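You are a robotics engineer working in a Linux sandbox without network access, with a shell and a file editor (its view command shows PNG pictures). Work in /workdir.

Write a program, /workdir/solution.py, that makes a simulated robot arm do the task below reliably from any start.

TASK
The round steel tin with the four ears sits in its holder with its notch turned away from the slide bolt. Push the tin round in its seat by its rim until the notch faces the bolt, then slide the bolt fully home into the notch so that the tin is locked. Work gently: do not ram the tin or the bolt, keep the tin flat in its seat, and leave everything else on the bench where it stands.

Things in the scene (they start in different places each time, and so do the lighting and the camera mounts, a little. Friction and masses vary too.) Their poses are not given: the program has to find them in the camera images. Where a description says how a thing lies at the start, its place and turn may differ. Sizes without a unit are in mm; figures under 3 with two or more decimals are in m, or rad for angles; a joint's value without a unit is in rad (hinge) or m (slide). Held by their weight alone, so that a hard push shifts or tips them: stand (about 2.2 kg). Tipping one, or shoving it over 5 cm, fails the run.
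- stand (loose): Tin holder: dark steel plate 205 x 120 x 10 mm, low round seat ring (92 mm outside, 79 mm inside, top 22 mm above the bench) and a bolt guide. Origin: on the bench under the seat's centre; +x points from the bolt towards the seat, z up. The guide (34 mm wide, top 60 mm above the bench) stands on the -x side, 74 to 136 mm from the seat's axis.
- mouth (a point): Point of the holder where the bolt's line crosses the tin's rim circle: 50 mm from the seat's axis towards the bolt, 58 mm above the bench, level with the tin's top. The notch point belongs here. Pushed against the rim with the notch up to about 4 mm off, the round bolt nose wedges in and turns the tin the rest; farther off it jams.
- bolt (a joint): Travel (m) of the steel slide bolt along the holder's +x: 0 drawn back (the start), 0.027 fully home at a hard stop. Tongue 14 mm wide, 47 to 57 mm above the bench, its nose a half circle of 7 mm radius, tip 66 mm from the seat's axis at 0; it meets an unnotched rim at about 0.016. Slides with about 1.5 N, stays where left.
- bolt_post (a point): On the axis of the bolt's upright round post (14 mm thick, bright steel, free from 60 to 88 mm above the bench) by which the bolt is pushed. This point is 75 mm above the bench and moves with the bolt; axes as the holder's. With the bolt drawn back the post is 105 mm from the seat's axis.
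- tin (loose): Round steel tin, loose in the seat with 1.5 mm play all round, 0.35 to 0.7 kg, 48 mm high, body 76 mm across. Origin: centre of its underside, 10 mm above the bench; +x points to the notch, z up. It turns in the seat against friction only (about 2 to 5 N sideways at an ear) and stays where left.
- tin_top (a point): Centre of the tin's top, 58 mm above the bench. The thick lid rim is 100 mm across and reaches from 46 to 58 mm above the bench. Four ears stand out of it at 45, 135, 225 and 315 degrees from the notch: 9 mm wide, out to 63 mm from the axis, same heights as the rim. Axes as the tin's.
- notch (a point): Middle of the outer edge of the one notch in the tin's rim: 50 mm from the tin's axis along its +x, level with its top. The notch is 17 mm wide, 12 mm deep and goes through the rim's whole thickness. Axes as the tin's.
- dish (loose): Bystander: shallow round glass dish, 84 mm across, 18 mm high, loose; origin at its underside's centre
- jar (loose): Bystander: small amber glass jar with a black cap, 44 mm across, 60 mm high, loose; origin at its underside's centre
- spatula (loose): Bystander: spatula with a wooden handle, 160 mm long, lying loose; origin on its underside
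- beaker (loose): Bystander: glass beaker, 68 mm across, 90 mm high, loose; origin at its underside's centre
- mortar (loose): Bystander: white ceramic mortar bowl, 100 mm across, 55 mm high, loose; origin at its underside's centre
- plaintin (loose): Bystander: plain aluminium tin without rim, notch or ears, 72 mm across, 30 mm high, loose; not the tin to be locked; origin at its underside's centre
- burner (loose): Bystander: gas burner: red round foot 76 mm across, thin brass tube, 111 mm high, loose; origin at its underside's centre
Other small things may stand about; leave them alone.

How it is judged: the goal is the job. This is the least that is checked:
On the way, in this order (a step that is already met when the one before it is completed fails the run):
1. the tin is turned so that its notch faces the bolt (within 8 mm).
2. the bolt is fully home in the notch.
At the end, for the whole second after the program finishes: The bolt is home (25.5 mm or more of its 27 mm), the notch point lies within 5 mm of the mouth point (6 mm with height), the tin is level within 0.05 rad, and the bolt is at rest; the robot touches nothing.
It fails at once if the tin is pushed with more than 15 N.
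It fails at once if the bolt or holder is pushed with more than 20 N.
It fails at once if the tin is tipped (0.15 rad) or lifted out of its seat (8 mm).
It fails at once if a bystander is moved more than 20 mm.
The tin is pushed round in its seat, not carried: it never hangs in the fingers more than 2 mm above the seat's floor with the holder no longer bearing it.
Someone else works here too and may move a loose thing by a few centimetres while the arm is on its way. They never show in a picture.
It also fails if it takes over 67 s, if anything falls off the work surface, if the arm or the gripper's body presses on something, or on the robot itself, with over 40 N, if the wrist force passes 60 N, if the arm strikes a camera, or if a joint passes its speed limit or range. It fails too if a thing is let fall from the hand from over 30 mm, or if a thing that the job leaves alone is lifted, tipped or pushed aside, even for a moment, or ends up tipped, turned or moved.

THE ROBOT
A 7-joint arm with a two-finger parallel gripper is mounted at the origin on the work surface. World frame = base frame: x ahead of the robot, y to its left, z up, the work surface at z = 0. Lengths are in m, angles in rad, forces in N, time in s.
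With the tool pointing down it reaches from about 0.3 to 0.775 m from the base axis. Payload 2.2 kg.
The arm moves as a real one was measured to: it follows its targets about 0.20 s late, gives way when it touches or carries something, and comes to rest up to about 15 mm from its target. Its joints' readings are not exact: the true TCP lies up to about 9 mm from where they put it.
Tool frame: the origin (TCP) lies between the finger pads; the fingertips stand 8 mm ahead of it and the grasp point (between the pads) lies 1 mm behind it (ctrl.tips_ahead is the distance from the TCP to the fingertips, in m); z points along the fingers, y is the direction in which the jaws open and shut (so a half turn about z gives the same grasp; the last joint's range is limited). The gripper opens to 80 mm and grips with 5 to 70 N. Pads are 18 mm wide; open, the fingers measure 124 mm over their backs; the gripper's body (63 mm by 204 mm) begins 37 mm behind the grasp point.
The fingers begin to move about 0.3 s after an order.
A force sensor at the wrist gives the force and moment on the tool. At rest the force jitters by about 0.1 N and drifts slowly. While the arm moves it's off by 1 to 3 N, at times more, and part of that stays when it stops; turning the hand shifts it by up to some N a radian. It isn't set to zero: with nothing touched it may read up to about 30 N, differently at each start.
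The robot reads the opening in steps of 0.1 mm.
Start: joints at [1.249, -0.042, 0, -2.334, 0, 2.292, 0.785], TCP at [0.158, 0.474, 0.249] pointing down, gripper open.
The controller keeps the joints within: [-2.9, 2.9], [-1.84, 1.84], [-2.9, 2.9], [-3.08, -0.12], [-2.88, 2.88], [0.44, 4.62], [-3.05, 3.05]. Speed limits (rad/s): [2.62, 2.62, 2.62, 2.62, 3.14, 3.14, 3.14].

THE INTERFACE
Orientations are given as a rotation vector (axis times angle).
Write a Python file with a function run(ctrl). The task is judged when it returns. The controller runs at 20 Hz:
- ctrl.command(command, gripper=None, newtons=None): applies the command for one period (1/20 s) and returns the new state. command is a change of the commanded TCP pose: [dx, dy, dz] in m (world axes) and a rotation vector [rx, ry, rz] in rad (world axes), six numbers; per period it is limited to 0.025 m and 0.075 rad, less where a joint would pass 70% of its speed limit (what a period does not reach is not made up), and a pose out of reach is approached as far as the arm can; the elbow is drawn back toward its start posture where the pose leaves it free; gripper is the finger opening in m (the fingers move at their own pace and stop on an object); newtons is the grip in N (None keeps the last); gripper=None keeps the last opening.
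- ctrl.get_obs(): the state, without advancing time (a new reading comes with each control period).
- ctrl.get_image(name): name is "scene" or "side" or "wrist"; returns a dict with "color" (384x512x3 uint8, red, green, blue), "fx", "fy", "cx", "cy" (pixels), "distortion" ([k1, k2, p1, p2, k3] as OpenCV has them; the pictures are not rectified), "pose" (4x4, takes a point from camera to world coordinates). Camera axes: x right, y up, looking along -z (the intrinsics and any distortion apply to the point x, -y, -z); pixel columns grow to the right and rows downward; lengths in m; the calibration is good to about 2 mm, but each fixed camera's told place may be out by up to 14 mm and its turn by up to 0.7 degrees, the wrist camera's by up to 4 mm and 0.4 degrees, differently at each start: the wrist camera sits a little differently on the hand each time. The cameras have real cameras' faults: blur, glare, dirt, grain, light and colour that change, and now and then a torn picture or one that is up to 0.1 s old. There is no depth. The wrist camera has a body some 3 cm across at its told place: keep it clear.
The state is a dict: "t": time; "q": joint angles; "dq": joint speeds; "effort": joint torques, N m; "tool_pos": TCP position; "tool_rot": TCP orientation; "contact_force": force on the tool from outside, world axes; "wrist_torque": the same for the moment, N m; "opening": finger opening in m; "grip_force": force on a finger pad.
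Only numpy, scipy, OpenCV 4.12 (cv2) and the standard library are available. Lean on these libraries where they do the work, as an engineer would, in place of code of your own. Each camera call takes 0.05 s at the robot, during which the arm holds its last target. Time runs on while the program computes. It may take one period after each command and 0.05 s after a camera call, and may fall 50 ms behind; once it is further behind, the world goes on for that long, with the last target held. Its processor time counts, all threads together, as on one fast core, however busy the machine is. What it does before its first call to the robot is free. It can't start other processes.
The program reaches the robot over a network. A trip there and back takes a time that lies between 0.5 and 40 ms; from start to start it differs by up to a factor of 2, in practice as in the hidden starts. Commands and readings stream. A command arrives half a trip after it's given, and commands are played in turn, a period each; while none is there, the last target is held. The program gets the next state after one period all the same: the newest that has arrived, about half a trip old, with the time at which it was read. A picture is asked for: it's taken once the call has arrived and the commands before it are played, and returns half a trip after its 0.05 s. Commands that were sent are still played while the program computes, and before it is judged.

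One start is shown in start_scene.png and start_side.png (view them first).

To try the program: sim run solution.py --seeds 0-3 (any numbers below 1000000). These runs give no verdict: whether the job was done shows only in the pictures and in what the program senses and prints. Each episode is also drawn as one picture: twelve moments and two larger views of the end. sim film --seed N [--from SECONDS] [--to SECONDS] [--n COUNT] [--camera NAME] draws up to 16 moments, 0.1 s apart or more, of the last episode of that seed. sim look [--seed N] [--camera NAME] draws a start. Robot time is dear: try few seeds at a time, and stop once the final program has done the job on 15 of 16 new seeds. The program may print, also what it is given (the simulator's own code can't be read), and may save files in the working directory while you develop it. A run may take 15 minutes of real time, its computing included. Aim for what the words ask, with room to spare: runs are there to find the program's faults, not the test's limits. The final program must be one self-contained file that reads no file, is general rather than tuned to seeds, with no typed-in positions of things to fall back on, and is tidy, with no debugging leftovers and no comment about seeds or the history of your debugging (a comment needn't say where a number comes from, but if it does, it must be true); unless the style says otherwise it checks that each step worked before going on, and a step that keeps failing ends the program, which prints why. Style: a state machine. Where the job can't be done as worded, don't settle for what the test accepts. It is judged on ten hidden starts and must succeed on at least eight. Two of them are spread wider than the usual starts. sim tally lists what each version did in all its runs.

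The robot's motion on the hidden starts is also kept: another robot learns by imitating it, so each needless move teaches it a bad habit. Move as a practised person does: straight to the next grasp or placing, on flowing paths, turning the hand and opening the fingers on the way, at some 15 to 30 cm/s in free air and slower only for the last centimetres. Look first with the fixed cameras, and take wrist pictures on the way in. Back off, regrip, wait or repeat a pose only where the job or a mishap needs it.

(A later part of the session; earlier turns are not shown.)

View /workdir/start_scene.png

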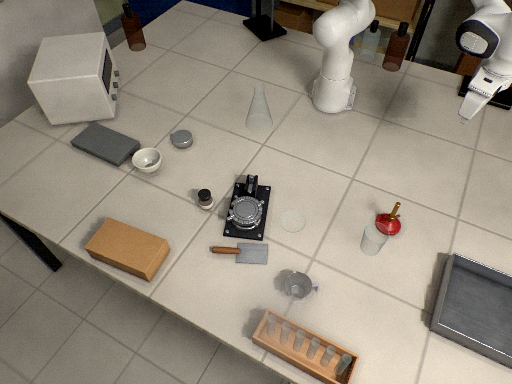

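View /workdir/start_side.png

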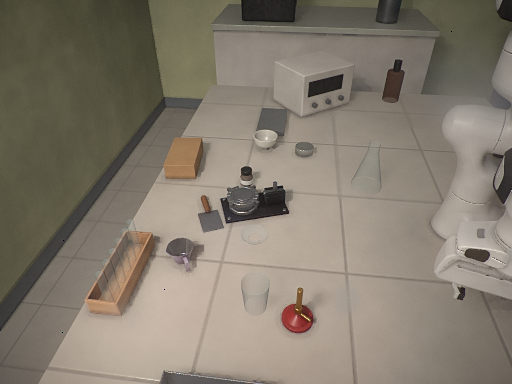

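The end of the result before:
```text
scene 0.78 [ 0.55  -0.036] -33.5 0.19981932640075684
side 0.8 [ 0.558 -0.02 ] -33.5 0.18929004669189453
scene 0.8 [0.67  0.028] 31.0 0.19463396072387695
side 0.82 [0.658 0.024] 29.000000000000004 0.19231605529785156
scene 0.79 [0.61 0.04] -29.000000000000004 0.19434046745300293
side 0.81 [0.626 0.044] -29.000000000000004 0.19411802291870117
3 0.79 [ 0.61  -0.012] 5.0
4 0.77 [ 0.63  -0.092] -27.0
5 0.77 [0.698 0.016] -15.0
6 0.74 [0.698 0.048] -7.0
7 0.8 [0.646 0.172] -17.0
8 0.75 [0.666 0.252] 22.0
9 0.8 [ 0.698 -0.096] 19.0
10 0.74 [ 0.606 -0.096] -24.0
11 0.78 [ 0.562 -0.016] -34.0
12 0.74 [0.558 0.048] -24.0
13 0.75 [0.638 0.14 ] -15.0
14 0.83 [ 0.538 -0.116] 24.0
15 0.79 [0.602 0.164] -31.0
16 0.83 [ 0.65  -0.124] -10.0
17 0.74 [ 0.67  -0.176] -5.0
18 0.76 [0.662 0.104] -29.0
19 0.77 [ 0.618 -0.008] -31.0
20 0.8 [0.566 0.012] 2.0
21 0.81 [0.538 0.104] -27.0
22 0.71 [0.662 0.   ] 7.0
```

```bash
cd /workdir; cat dev/coarse.py > dev/probe1.py; cat >> dev/probe1.py <<'E'
import pickle
def down(yaw): return Rotation.from_euler('z',yaw)*Rotation.from_euler('x',np.pi)
def run(ctrl):
    out={n:ctrl.get_image(n) for n in ['scene','side']}
    r=[find_holder(View(out[n])) for n in ['scene','side']]
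    xy=(r[0][1]+r[1][1])/2; yaw=r[0][2]
    out['coarse']=(xy,yaw); out['log']=[]; out['shots']=[]
    o=ctrl.get_obs()
    S=dict(p=np.array(o['tool_pos']),R=Rotation.from_rotvec(o['tool_rot']))
    m=S['R'].as_matrix(); cur=np.r_[S['p'],np.arctan2(m[1,0],m[0,0])]
    def step(x,g=None):
        R=down(x[3]); o=ctrl.command(np.r_[x[:3]-S['p'],(R*S['R'].inv()).as_rotvec()],gripper=g)
        S['p']=x[:3].copy();S['R']=R; out['log'].append((x.copy(),o))
    def shot():
        s=ctrl.get_image('wrist'); s['obs']=ctrl.get_obs(); out['shots'].append(s)
    def go(f,T,g=None,every=8,hold=12):
        n=int(T*20)
        for i in range(1,n+1):
            u=i/n; step(f(u*u*(3-2*u)),g)
            if i%every==0: shot()
        for i in range(hold): step(f(1))
        shot()
        return f(1)
    def line(a,b): return lambda u:a+(b-a)*u
    cur=go(line(cur,np.r_[xy,0.19,yaw]),3,0.024)
    def arc(a,z): return np.r_[xy-0.063*np.array([np.cos(a),np.sin(a)]),z,a]
    cur=go(line(cur,arc(yaw+2.2,0.125)),2.5)
    cur=go(line(cur,arc(yaw+2.2,0.09)),1)
    cur=go(lambda u:arc(yaw+2.2-1.3*u,0.09),3)
    cur=go(line(cur,cur+[0,0,0.03,0]),1,0.0)
    pickle.dump(out,open('/workdir/data/p_%d.pkl'%int(abs(out['scene']['pose'][0][3])*1e7),'wb'))
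E
sim run dev/probe1.py --seeds 0-2; python - <<'E'
import cv2,numpy as np,pickle,glob
for k,f in enumerate(sorted(glob.glob('data/p_*'))):
    d=pickle.load(open(f,'rb'));S=d['shots'];print(len(S))
    idx=[3,4,5,7,10,12,14,17,21,23,25,28]
    ims=[S[i]['color'][...,::-1] for i in idx]
    cv2.imwrite(f'dev/w{k}.png',np.vstack([np.hstack(ims[i*4:i*4+4]) for i in range(3)]))
E
```

View /workdir/dev/w0.png

View /workdir/dev/w1.png

View /workdir/dev/w2.png

```text
seed 0: ran (17.03 s, 0.28 s of it while the program computed)
  peaks (forces smoothed over 0.04 s; joint_speed as a share of its limit): {'wrist_N': 1.53, 'joint_speed': 0.41}
seed 1: ran (17.01 s, 0.15 s of it while the program computed)
  peaks (forces smoothed over 0.04 s; joint_speed as a share of its limit): {'wrist_N': 1.64, 'joint_speed': 0.38}
seed 2: ran (16.93 s, 0.15 s of it while the program computed)
  peaks (forces smoothed over 0.04 s; joint_speed as a share of its limit): {'wrist_N': 1.58, 'joint_speed': 0.4}
seed 0 drawn, picture: /workdir/pics/film_6_0.png
seed 1 drawn, picture: /workdir/pics/film_6_1.png
seed 2 drawn, picture: /workdir/pics/film_6_2.png
3 run
29
29
29
```

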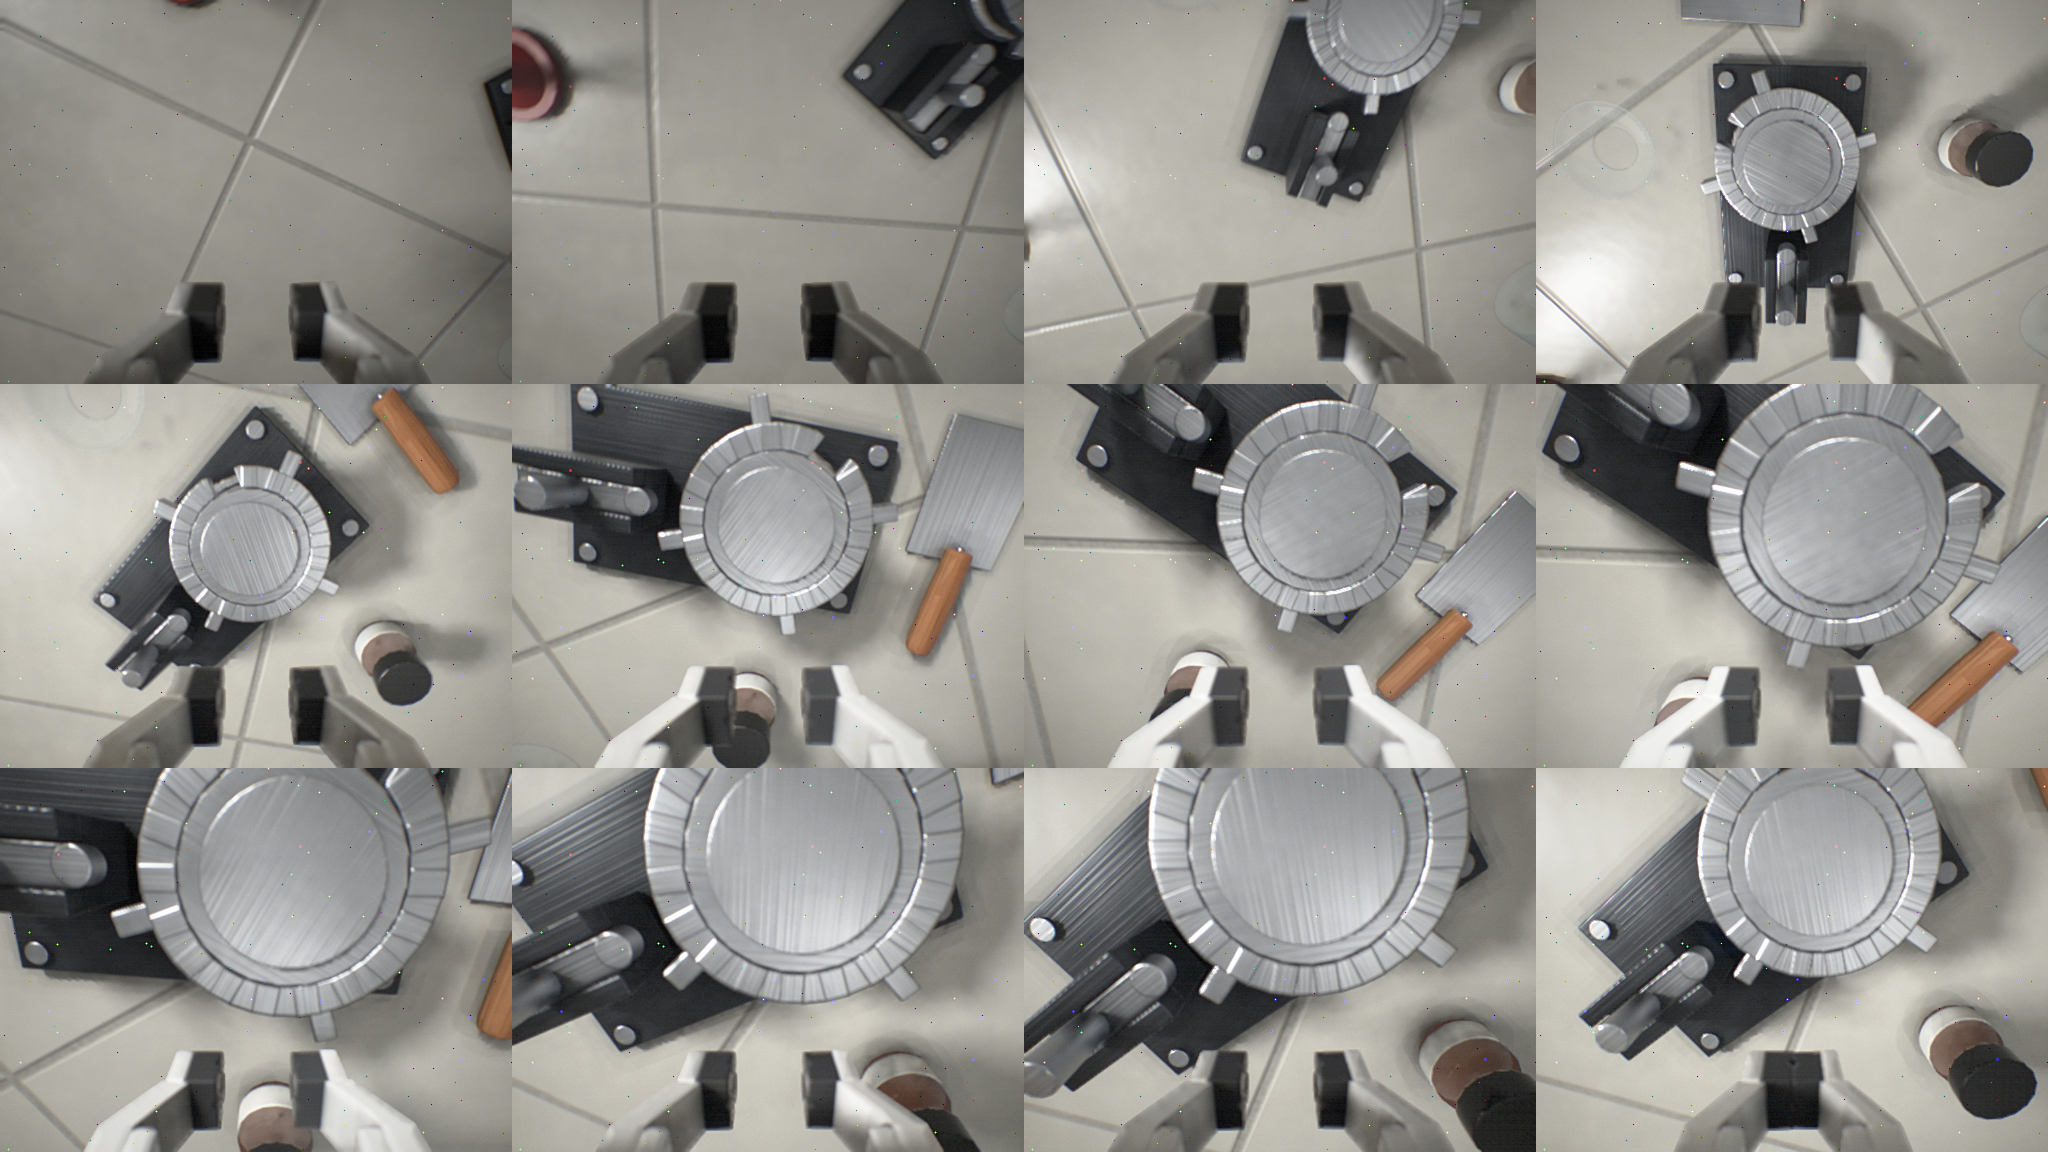

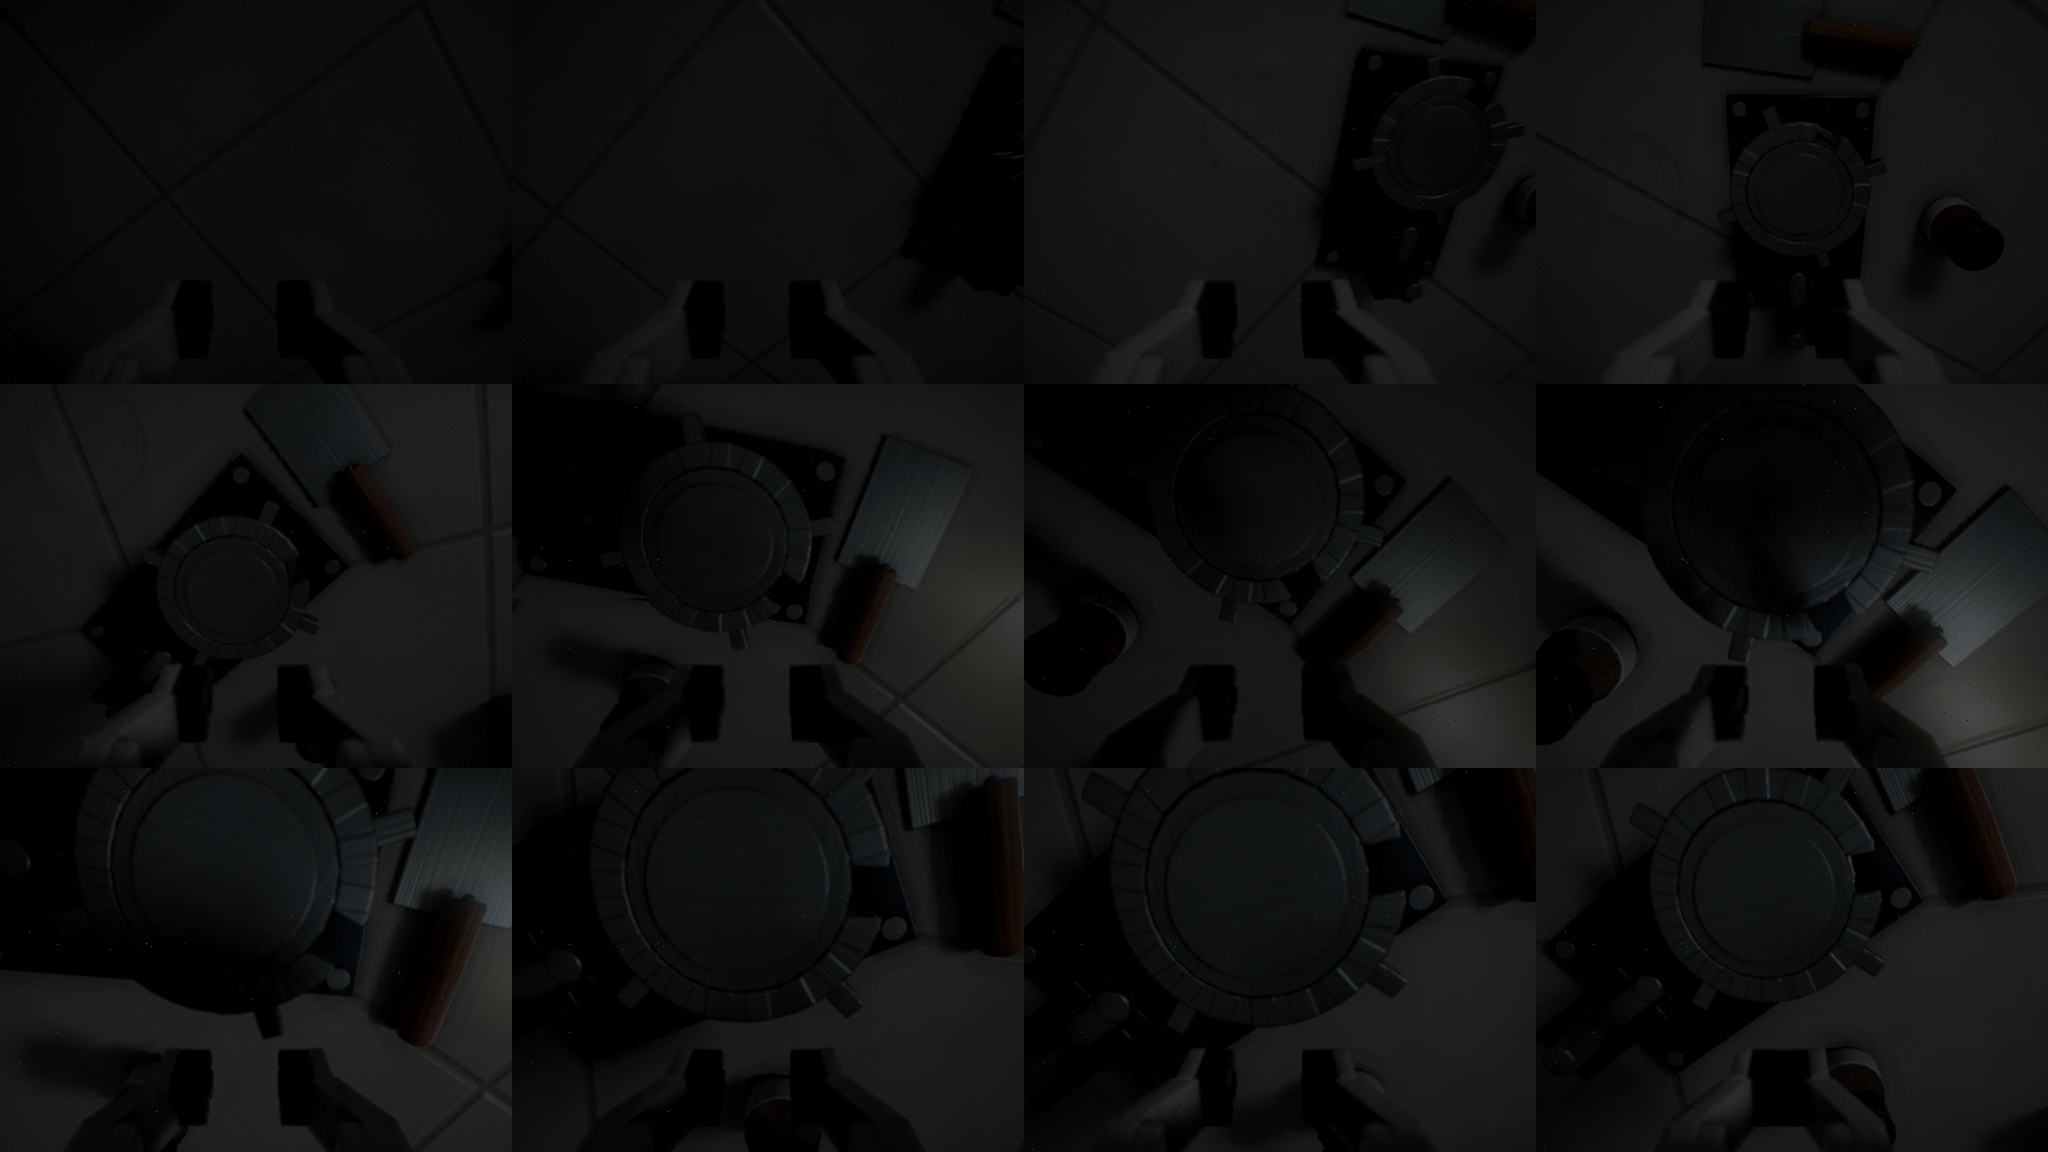

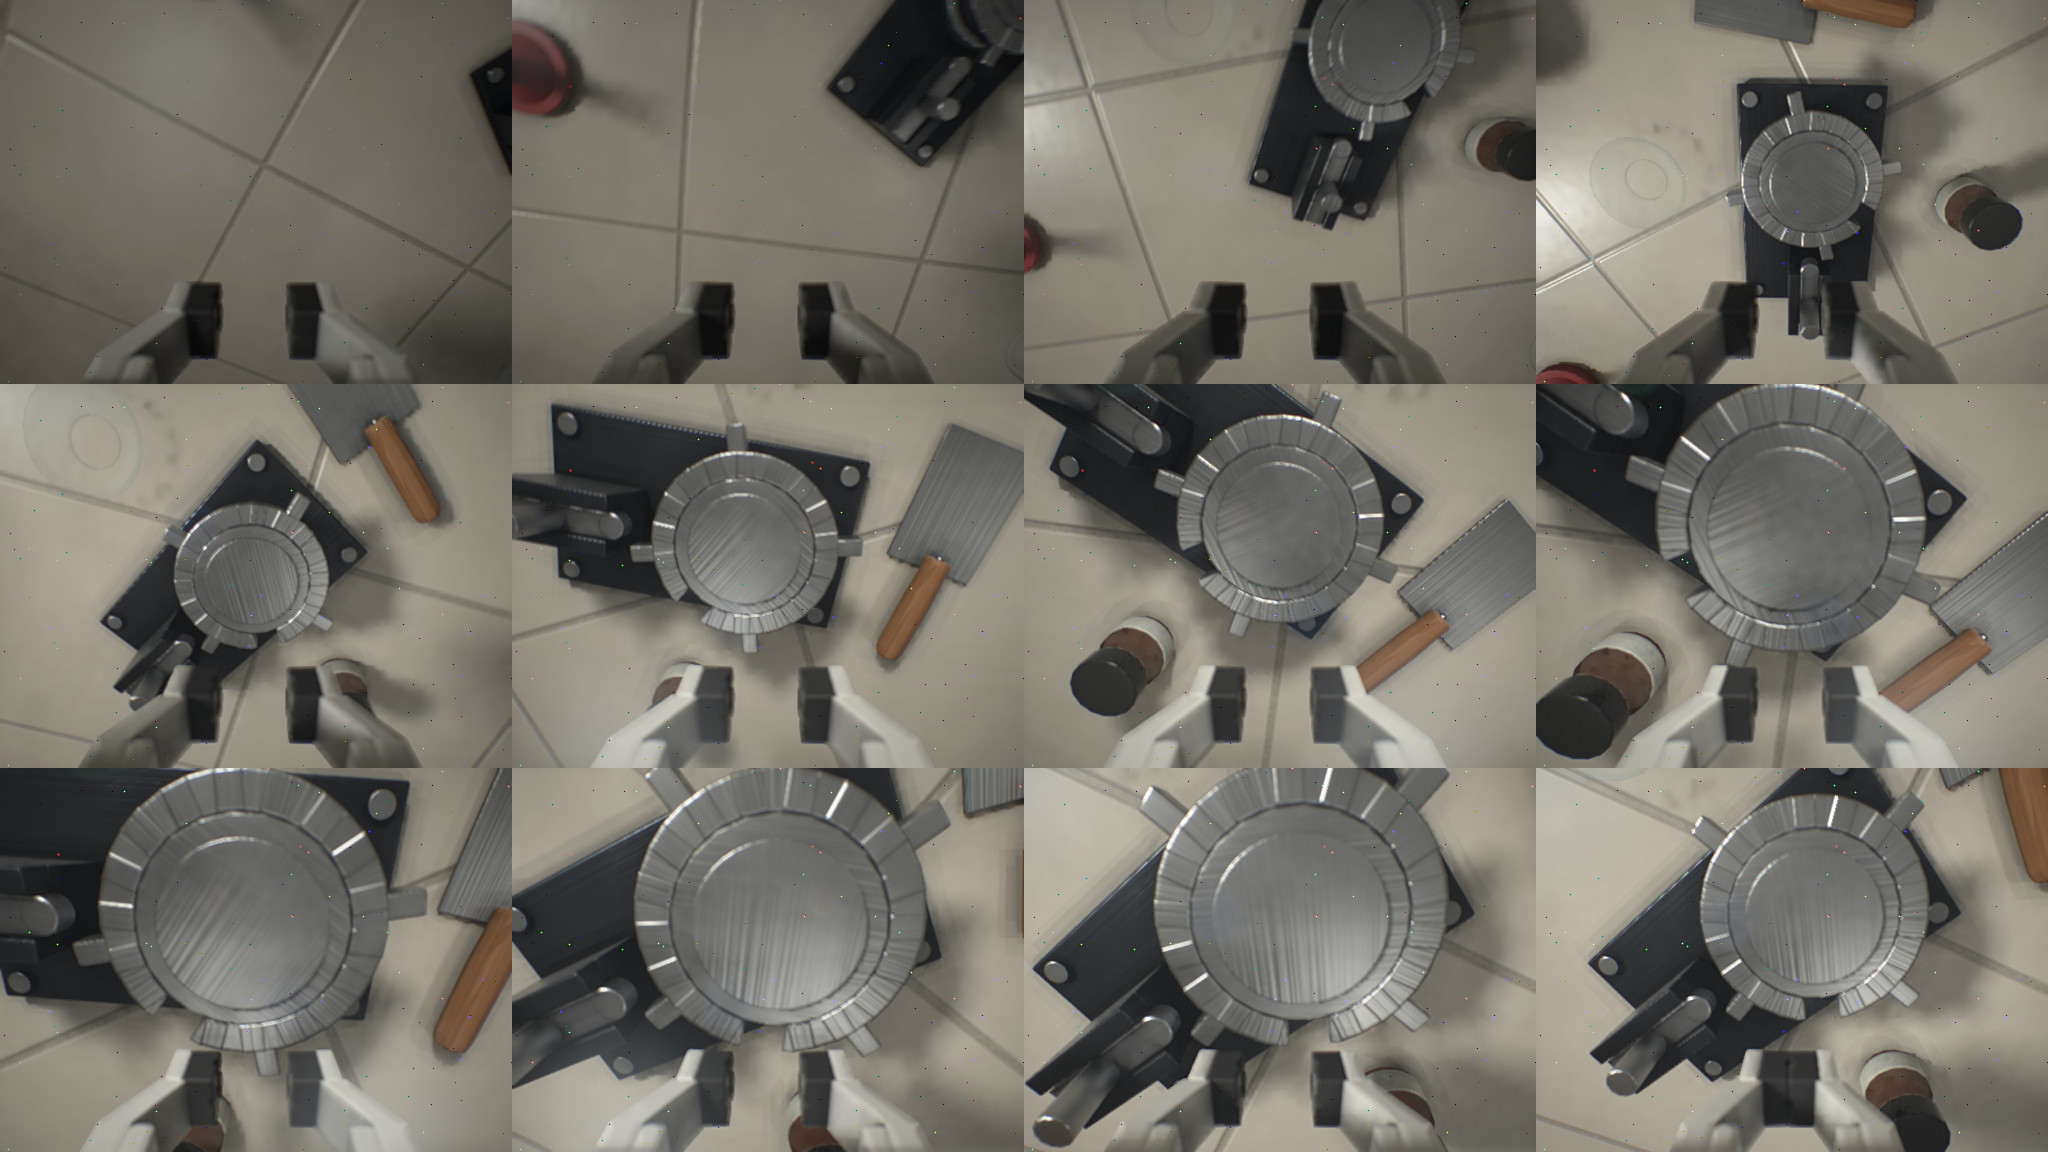

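```bash
cd /workdir; cat > dev/t2.py <<'E'
import sys;sys.path.insert(0,'dev')
from coarse import *
import pickle,glob,time
np.set_printoptions(precision=1,suppress=True,linewidth=200)
def down(yaw): return Rotation.from_euler('z',yaw)*Rotation.from_euler('x',np.pi)
rows=[]
for k,f in enumerate(sorted(glob.glob('data/p_*'))):
    d=pickle.load(open(f,'rb'));L=d['log']
    f0=L[0][1]['contact_force']
    for x,o in L[::(4 if k==0 else 12)]:
        e=(Rotation.from_rotvec(o['tool_rot'])*down(x[3]).inv()).as_rotvec()
        print('%.2f'%o['t'],x[:3]*1e3,'%.0f'%np.degrees(x[3]),'err',(o['tool_pos']-x[:3])*1e3,np.degrees(e),'F',o['contact_force']-f0)
    print(d['shots'][0].keys())
    for i in [3,7,12]:
        s=d['shots'][i];T=np.eye(4);T[:3,:3]=Rotation.from_rotvec(s['obs']['tool_rot']).as_matrix();T[:3,3]=s['obs']['tool_pos']
        M=np.linalg.inv(T)@s['pose'];print(M[:3,3]*1e3,Rotation.from_matrix(M[:3,:3]).as_euler('xyz',degrees=True))
    r=[]
    for i,z in[(7,.01),(12,.058),(28,.058)]:
        p=View(d['shots'][i]).plan(d['coarse'][0]-[.17,.13],(650,650),.0004,z);p=np.sqrt(p/np.percentile(p,99.5)).clip(0,1)*255;r.append(p)
    rows.append(np.hstack(r))
cv2.imwrite('dev/m.png',np.vstack(rows))
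E
python dev/t2.py
```

View /workdir/dev/m.png

```text
0.39 [158.5 474.1 249.6] 71 err [-0.3  0.4  0. ] [ 0.  -0.   0.1] F [0. 0. 0.]
0.59 [166.  464.6 248.5] 69 err [-7.4  9.7  1.1] [ 0. -0.  2.] F [-0.9  0.5 -0.3]
0.86 [182.2 443.9 246. ] 65 err [-10.2  19.2  -1.9] [-0.6  0.3  3.8] F [ 0.7 -1.4 -0.4]
1.06 [205.9 413.9 242.4] 59 err [-19.   33.3  -1.8] [-1.1  0.7  6.7] F [-0.6  1.5 -0. ]
1.32 [235.5 376.3 238. ] 51 err [-15.5  31.7  -1.9] [-1.2  1.3  6. ] F [-0.4 -0.3 -0.7]
1.52 [269.7 332.9 232.8] 42 err [-27.   45.3   0.6] [-0.9  1.6  9. ] F [-1.   1.5  0.5]
1.79 [307.1 285.5 227.2] 32 err [-19.   35.4  -0.3] [-0.8  1.6  7.3] F [ 0.1 -0.5 -1.1]
1.99 [346.2 235.8 221.3] 22 err [-31.   47.7   2.1] [-0.4  1.6 10.3] F [0.6 0.8 0.2]
2.25 [385.7 185.7 215.4] 11 err [-25.2  35.3   4.1] [0.1 1.4 8. ] F [ 3.  -1.7  1.5]
2.45 [424.1 136.9 209.6] 1 err [-38.3  42.5   7.7] [ 0.8  1.  10.2] F [ 0.6  0.7 -0.5]
2.71 [460.1  91.2 204.2] -9 err [-34.5  27.8   7.2] [0.5 0.4 7.9] F [ 1.6 -1.  -1.5]
2.91 [492.2  50.5 199.3] -17 err [-40.2  32.5   8.3] [-0.1  0.3  9.5] F [ 1.7 -2.  -0.5]
3.17 [519.   16.5 195.3] -24 err [-28.8  19.1   7.5] [-0.1  0.   6.3] F [ 1.4 -3.1 -1. ]
3.38 [539.1  -9.1 192.2] -30 err [-28.6  20.4   5.5] [-0.3 -0.1  6.5] F [ 0.4 -2.7 -0.7]
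3.64 [551.1 -24.4 190.4] -33 err [-15.7   5.6   2.9] [-0.7 -0.6  3.5] F [ 0.7 -3.1 -1.6]
3.84 [554. -28. 190.] -34 err [-9.2 -1.1  0.2] [-0.9 -0.5  2.2] F [ 1.7 -2.5  0.1]
4.04 [554. -28. 190.] -34 err [-5.2 -2.5 -1.2] [-0.9 -0.4  1.4] F [ 1.1 -2.1  0.1]
4.24 [554. -28. 190.] -34 err [-4.3 -1.3 -1.6] [-0.6 -0.4  1.2] F [ 1.2 -2.3  0.2]
4.51 [554.  -28.1 189.9] -33 err [-3.9 -0.5 -2. ] [-0.3 -0.4  0.9] F [ 1.2 -2.4 -0.3]
4.71 [554.1 -29.8 188.2] -30 err [-3.9  1.6 -0.6] [-0.1 -0.4 -2.5] F [ 0.9 -2.6  0.2]
4.97 [554.2 -33.4 184.4] -23 err [-4.4  5.7  1.8] [ 0.3 -0.3 -6. ] F [ 1.4 -2.1  0.3]
5.17 [554.5 -38.6 179.1] -12 err [-5.5  7.7  4.6] [  0.5   0.  -10.8] F [ 0.5 -3.6 -1. ]
5.42 [554.8 -44.9 172.6] 0 err [-7.3  7.8  5.2] [  0.7   0.6 -10.4] F [ 0.8 -1.3 -0.6]
5.62 [555.1 -52.  165.2] 15 err [-7.5  9.5  7.7] [  0.6   0.7 -14.9] F [ 0.6 -1.   0.1]
5.89 [555.4 -59.5 157.5] 30 err [-7.4  8.2  6.4] [  0.6   0.7 -11.8] F [ 1.2 -2.3  0.9]
6.09 [555.7 -67.  149.8] 45 err [-7.4  9.6  8.3] [  0.6   0.7 -15.7] F [ 1.5  0.2 -0.2]
6.36 [556.1 -74.1 142.4] 59 err [-7.2  7.9  6.6] [  0.6   0.6 -11.3] F [ 0.4 -0.5 -0.1]
6.56 [556.3 -80.4 135.9] 71 err [-7.2  8.5  7.5] [  0.5   0.6 -13.7] F [-1.6 -1.6 -0.2]
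6.83 [556.6 -85.6 130.6] 82 err [-7.   6.7  5.4] [ 0.5  0.6 -8.7] F [ 0.8 -0.3  0.1]
7.03 [556.7 -89.2 126.8] 89 err [-6.9  6.2  5. ] [ 0.5  0.6 -8.6] F [-0.3 -0.4  0. ]
7.28 [556.8 -90.9 125.1] 92 err [-6.6  4.5  2.8] [ 0.6  0.6 -3.9] F [-0.4  0.  -0.2]
7.48 [556.8 -90.9 125. ] 93 err [-6.3  3.4  1.5] [ 0.6  0.6 -1.9] F [-0.4  0.2 -0.2]
7.68 [556.8 -90.9 125. ] 93 err [-6.1  3.4  1.5] [ 0.6  0.6 -1.3] F [-0.7  0.3  0. ]
7.88 [556.8 -90.9 125. ] 93 err [-6.   3.4  1.6] [ 0.6  0.6 -1.2] F [-0.4  0.2  0. ]
8.14 [556.8 -90.9 122.9] 93 err [-6.   3.4  3.7] [ 0.6  0.6 -1.1] F [-0.4  0.4  0.1]
8.34 [556.8 -90.9 115.1] 93 err [-5.8  3.4  9.9] [ 0.6  0.5 -1.1] F [-0.9 -0.1  1.1]
8.60 [556.8 -90.9 104.9] 93 err [-5.8  3.6 11.3] [ 0.7  0.5 -1.1] F [-0.5 -0.3 -0.3]
8.80 [556.8 -90.9  95.5] 93 err [-6.   3.7 12.1] [ 0.7  0.5 -1.1] F [-0.2  0.3 -0.2]
9.07 [556.8 -90.9  90.3] 93 err [-6.7  3.2  5.7] [ 0.8  0.6 -1.1] F [-1.3 -0.4 -0.1]
9.27 [556.8 -90.9  90. ] 93 err [-6.5  2.9  2.2] [ 0.8  0.6 -1.1] F [-0.4  0.1  0.2]
9.47 [556.8 -90.9  90. ] 93 err [-6.1  2.8  1.7] [ 0.7  0.6 -1.1] F [-0.6 -0.1  0.2]
9.67 [556.8 -90.9  90. ] 93 err [-5.8  2.8  1.9] [ 0.7  0.6 -1.1] F [-0.9 -0.1  0.2]
9.93 [556.2 -91.   90. ] 92 err [-5.2  2.7  1.9] [ 0.6  0.6 -0.5] F [-0.9  0.   0. ]
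10.13 [553.7 -91.   90. ] 90 err [-2.9  1.8  1.9] [0.5 0.6 1.7] F [-0.3  0.3 -0.3]
10.40 [549.6 -90.8  90. ] 86 err [ 0.8 -0.8  1.8] [0.3 0.6 4.1] F [-0.9  0.5  0.2]
10.60 [544.  -90.2  90. ] 81 err [ 5.8 -2.3  1.4] [0.1 0.7 6. ] F [ 0.1 -0.2  0.4]
10.86 [537.6 -88.8  90. ] 75 err [ 8.3 -3.3 -2.1] [-0.2  0.9  6.6] F [-0.8 -0.3 -0.1]
11.06 [530.5 -86.5  90. ] 68 err [11.5 -4.9 -5.3] [-0.2  1.   8. ] F [0.4 0.3 0.2]
11.32 [523.3 -83.   90. ] 61 err [11.5 -5.4 -7. ] [-0.2  1.1  7.8] F [-0.5 -0.6 -0. ]
11.52 [516.5 -78.6  90. ] 53 err [12.7 -7.1 -6.6] [-0.2  1.   8.8] F [ 0.1 -0.4 -0.9]
11.78 [510.3 -73.4  90. ] 46 err [10.6 -6.5 -6.4] [-0.3  1.1  7.8] F [ 0.9 -0.8  0.1]
11.98 [505.1 -67.7  90. ] 39 err [10.8 -8.3 -6.3] [-0.3  1.1  8.5] F [ 1.  -0.7  0.1]
12.25 [500.9 -62.   90. ] 33 err [ 8.6 -6.6 -6.2] [-0.3  1.1  7.1] F [ 0.7  0.7 -0. ]
12.45 [497.9 -56.6  90. ] 27 err [ 8.2 -7.7 -6. ] [-0.3  1.1  7.1] F [-0.3 -0.3  0.7]
12.72 [495.8 -52.2  90. ] 23 err [ 6.5 -5.5 -5.9] [-0.4  1.1  5.4] F [ 0.6 -0.9 -0.4]
12.92 [494.6 -49.1  90. ] 20 err [ 5.9 -5.5 -5.8] [-0.4  1.1  4.6] F [ 1.  -1.2 -0.4]
13.18 [494.1 -47.6  90. ] 18 err [ 4.8 -3.6 -5.7] [-0.4  1.1  2.7] F [ 1.1 -0.6  0.2]
13.38 [494.1 -47.5  90. ] 18 err [ 4.3 -3.4 -5.6] [-0.4  1.1  1.5] F [ 1.  -0.8 -0.2]
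13.57 [494.1 -47.5  90. ] 18 err [ 4.2 -3.3 -5.5] [-0.4  1.1  1.2] F [ 0.8 -0.9 -0.2]
13.78 [494.1 -47.5  90. ] 18 err [ 4.2 -3.  -5.5] [-0.4  1.1  1.1] F [ 0.9 -1.   0.1]
14.03 [494.1 -47.5  91.8] 18 err [ 4.3 -1.4 -7.4] [-0.3  1.1  1. ] F [ 0.7 -0.5  0. ]
14.23 [494.1 -47.5  98.5] 18 err [  4.9  -1.  -12.6] [-0.2  0.9  0.9] F [ 0.7 -0.7 -0.2]
14.50 [494.1 -47.5 107.2] 18 err [  7.1  -1.1 -14.3] [-0.1  0.2  0.8] F [ 1.3 -0.4  0.3]
14.70 [494.1 -47.5 115.3] 18 err [  7.9  -0.6 -15.7] [ 0.  -0.2  0.7] F [ 1.2 -0.7 -0.7]
14.97 [494.1 -47.5 119.8] 18 err [  8.3  -0.1 -10.1] [ 0.3 -0.4  0.5] F [ 0.8 -0.8  0.4]
15.17 [494.1 -47.5 120. ] 18 err [ 7.9  0.3 -6.7] [ 0.4 -0.4  0.4] F [ 0.5 -0.6  0.2]
15.37 [494.1 -47.5 120. ] 18 err [ 7.5  0.5 -6.3] [ 0.5 -0.4  0.4] F [ 1.  -1.  -0.1]
15.57 [494.1 -47.5 120. ] 18 err [ 7.2  0.5 -6.5] [ 0.5 -0.4  0.4] F [ 1.1 -1.1 -0.1]
dict_keys(['color', 'fx', 'fy', 'cx', 'cy', 'distortion', 'pose', 'obs'])
[ 65.4 -17.1 -84.2] [161.2   0.1  87.4]
[ 68.9   1.9 -84.2] [161.4   0.   89.9]
[ 70.4   5.3 -85.7] [161.3  -0.   93.3]
0.33 [158.6 474.1 249.6] 72 err [-0.4  0.4  0. ] [ 0. -0.  0.] F [0. 0. 0.]
0.99 [219.1 420.4 242.4] 67 err [-28.1  31.1  -1.1] [-1.   0.5  1.4] F [-0.4  0.3  0.2]
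1.73 [348.4 305.8 227.2] 56 err [-30.4  32.9   1.5] [-0.6  1.2  1.5] F [-0.9 -0.8 -0.3]
2.39 [498.  173.2 209.6] 44 err [-55.5  33.8   9.2] [-0.3  0.2  3.2] F [-0.2  1.   1.2]
3.12 [619.2  65.7 195.3] 35 err [-34.2  15.2   7.8] [-0.8 -1.1  1.4] F [ 0.3 -1.6  1.2]
3.79 [664.  26. 190.] 31 err [-10.8  -1.6   0.8] [-1.4 -0.6 -0.1] F [ 0.  -0.  -0.2]
4.46 [664.1  26.  189.9] 31 err [-3.5  1.1 -1.9] [ 0.3 -0.6 -0.3] F [-1.  -0.3 -0.1]
5.12 [673.7  21.9 179.1] 52 err [-10.1   4.3   5.2] [  0.6  -0.3 -11.2] F [-0.1 -0.6  0.6]
5.86 [693.   13.7 157.5] 94 err [-12.8   4.8   6.6] [  0.5   0.  -12.2] F [0.5 0.1 0.3]
6.53 [712.3   5.6 135.9] 136 err [-12.9   4.6   6.6] [  0.5  -0.1 -14. ] F [0.9 0.5 0.2]
7.26 [721.9   1.5 125.1] 157 err [-6.8  3.3  0.9] [ 0.6 -0.3 -3.8] F [ 0.3  1.  -0.3]
7.86 [722.    1.4 125. ] 157 err [-4.6  1.8 -0.4] [ 0.6 -0.4 -0.9] F [ 0.3  1.7 -0. ]
8.59 [722.    1.4 104.9] 157 err [-7.4 -1.   9.3] [-0.5  0.4 -0.5] F [ 0.2  2.1 -0.3]
9.25 [722.    1.4  90. ] 157 err [-8.6 -1.3  1.1] [-0.6  1.  -0.5] F [0.8 1.8 0.1]
9.92 [721.8   0.9  90. ] 157 err [-7.6 -0.6  0.9] [-0.5  1.   0. ] F [0.3 1.6 0.1]
10.58 [715.9  -9.8  90. ] 145 err [-1.6  2.4  0.4] [-0.2  0.9  6.2] F [ 0.8  2.1 -0.3]
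11.32 [700.5 -25.4  90. ] 125 err [ 9.8  2.  -6.2] [-0.2  0.8  7.8] F [0.6 2.9 0.2]
11.98 [678.8 -35.2  90. ] 104 err [14.1  0.2 -6.3] [-0.2  0.7  8.7] F [ 1.2 -0.6 -0.1]
12.72 [660.8 -36.9  90. ] 87 err [10.3 -2.2 -6.1] [-0.4  0.8  5.4] F [-0.2 -0.3  1. ]
13.38 [655.8 -36.5  90. ] 83 err [ 5.3 -2.5 -5.4] [-0.3  0.8  1.5] F [ 0.4  0.6 -0.1]
14.05 [655.8 -36.5  91.8] 83 err [ 4.7 -0.1 -7.1] [-0.1  0.7  0.8] F [ 0.4  0.3 -0. ]
14.72 [655.8 -36.5 115.3] 83 err [  8.5   0.8 -15. ] [ 0.5 -0.5  0.5] F [0.2 0.1 0.1]
15.38 [655.8 -36.5 120. ] 83 err [ 8.3  1.  -6.1] [ 0.6 -0.8  0.4] F [ 0.6 -0.1 -0.1]
dict_keys(['color', 'fx', 'fy', 'cx', 'cy', 'distortion', 'pose', 'obs'])
[ 71.8 -15.6 -85. ] [161.2  -0.1  89. ]
[ 68.9   1.9 -84.1] [161.3   0.1  89.9]
[ 70.1   4.8 -85.6] [161.3  -0.1  92.8]
0.33 [158.6 474.1 249.6] 71 err [-0.4  0.4  0.1] [ 0.  -0.   0.1] F [0. 0. 0.]
0.99 [213.6 422.4 242.4] 59 err [-22.8  28.6  -1.3] [-1.   0.6  6.4] F [-0.3  1.   1. ]
1.72 [331.1 311.8 227.2] 34 err [-24.3  29.9   0.3] [-0.5  1.5  7. ] F [ 1.2 -2.3 -2.1]
2.38 [467.1 183.9 209.6] 4 err [-48.7  31.7   7.5] [ 0.4  0.7 10.1] F [-3.  -0.4 -0.2]
3.11 [577.3  80.3 195.3] -20 err [-30.1  14.    6.3] [-0.3 -0.8  6. ] F [ 0.6 -0.3 -0. ]
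3.77 [618.  42. 190.] -29 err [-10.   -3.    0.4] [-1.  -0.5  2.1] F [-1.3  0.   0.1]
4.43 [618.   41.9 189.9] -29 err [-4.  -0.2 -2.4] [ 0.2 -0.4  0.6] F [-0.3 -0.3  0.2]
5.10 [619.3  31.5 179.1] -8 err [-5.8  6.8  4.6] [  0.6   0.1 -10.8] F [ 0.3 -1.2 -1.1]
5.83 [621.9  10.7 157.5] 34 err [-8.1  6.7  6.3] [  0.4   0.8 -11.8] F [-0.1 -0.2 -0.3]
6.49 [624.4 -10.  135.9] 76 err [-8.4  6.9  7.2] [  0.3   0.8 -13.6] F [ 0.4 -0.2  0.5]
7.22 [625.7 -20.4 125.1] 97 err [-7.4  3.   2.5] [ 0.4  0.8 -3.8] F [-0.   0.1 -0.1]
7.82 [625.7 -20.5 125. ] 97 err [-6.8  2.2  1.5] [ 0.4  0.7 -1.1] F [-0.2  0.  -0. ]
8.54 [625.7 -20.5 104.9] 97 err [-6.7  0.8 10.9] [ 0.2  0.7 -0.8] F [ 0.6  0.1 -0.2]
9.21 [625.7 -20.5  90. ] 97 err [-7.3  0.2  1.8] [-0.1  0.8 -0.7] F [ 0.2 -0.3 -0.7]
9.88 [625.1 -20.6  90. ] 97 err [-6.  -0.4  1.6] [-0.5  0.7  0.1] F [-0.2 -0.2 -0.1]
10.53 [613.  -20.8  90. ] 85 err [ 5.8 -2.5  1. ] [-0.3  0.8  6.2] F [ 0.1  0.2 -0.3]
11.27 [591.8 -15.3  90. ] 65 err [12.3 -4.2 -6.9] [-0.3  0.9  7.7] F [-0.   0.2 -0.2]
11.93 [572.3  -1.4  90. ] 44 err [11.8 -7.1 -6.3] [-0.4  1.   8.5] F [ 0.3 -0.5  1. ]
12.66 [561.9  13.3  90. ] 27 err [ 7.3 -5.  -5.9] [-0.5  1.   5.4] F [ 0.1 -0.9  0.5]
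13.32 [559.8  17.8  90. ] 23 err [ 4.9 -2.9 -5.6] [-0.5  1.   1.5] F [-0.3 -0.3 -0. ]
13.99 [559.8  17.8  91.8] 23 err [ 4.6 -0.9 -7.4] [-0.4  1.   1. ] F [-0.2 -0.5 -0.3]
14.65 [559.8  17.8 115.3] 23 err [  8.2   0.4 -15.4] [ 0.2 -0.3  0.6] F [-0.4  0.   0.2]
15.32 [559.8  17.8 120. ] 23 err [ 7.6  1.2 -6.3] [ 0.5 -0.5  0.4] F [-0.6 -0.3  0.1]
dict_keys(['color', 'fx', 'fy', 'cx', 'cy', 'distortion', 'pose', 'obs'])
[ 64.3 -19.3 -84.8] [161.1   0.1  87.1]
[ 68.9   1.9 -84.3] [161.4   0.1  89.9]
[ 70.1   4.8 -85.5] [161.3  -0.   92.8]
[ WARN:0@0.930] global loadsave.cpp:1063 imwrite_ Unsupported depth image for selected encoder is fallbacked to CV_8U.
```

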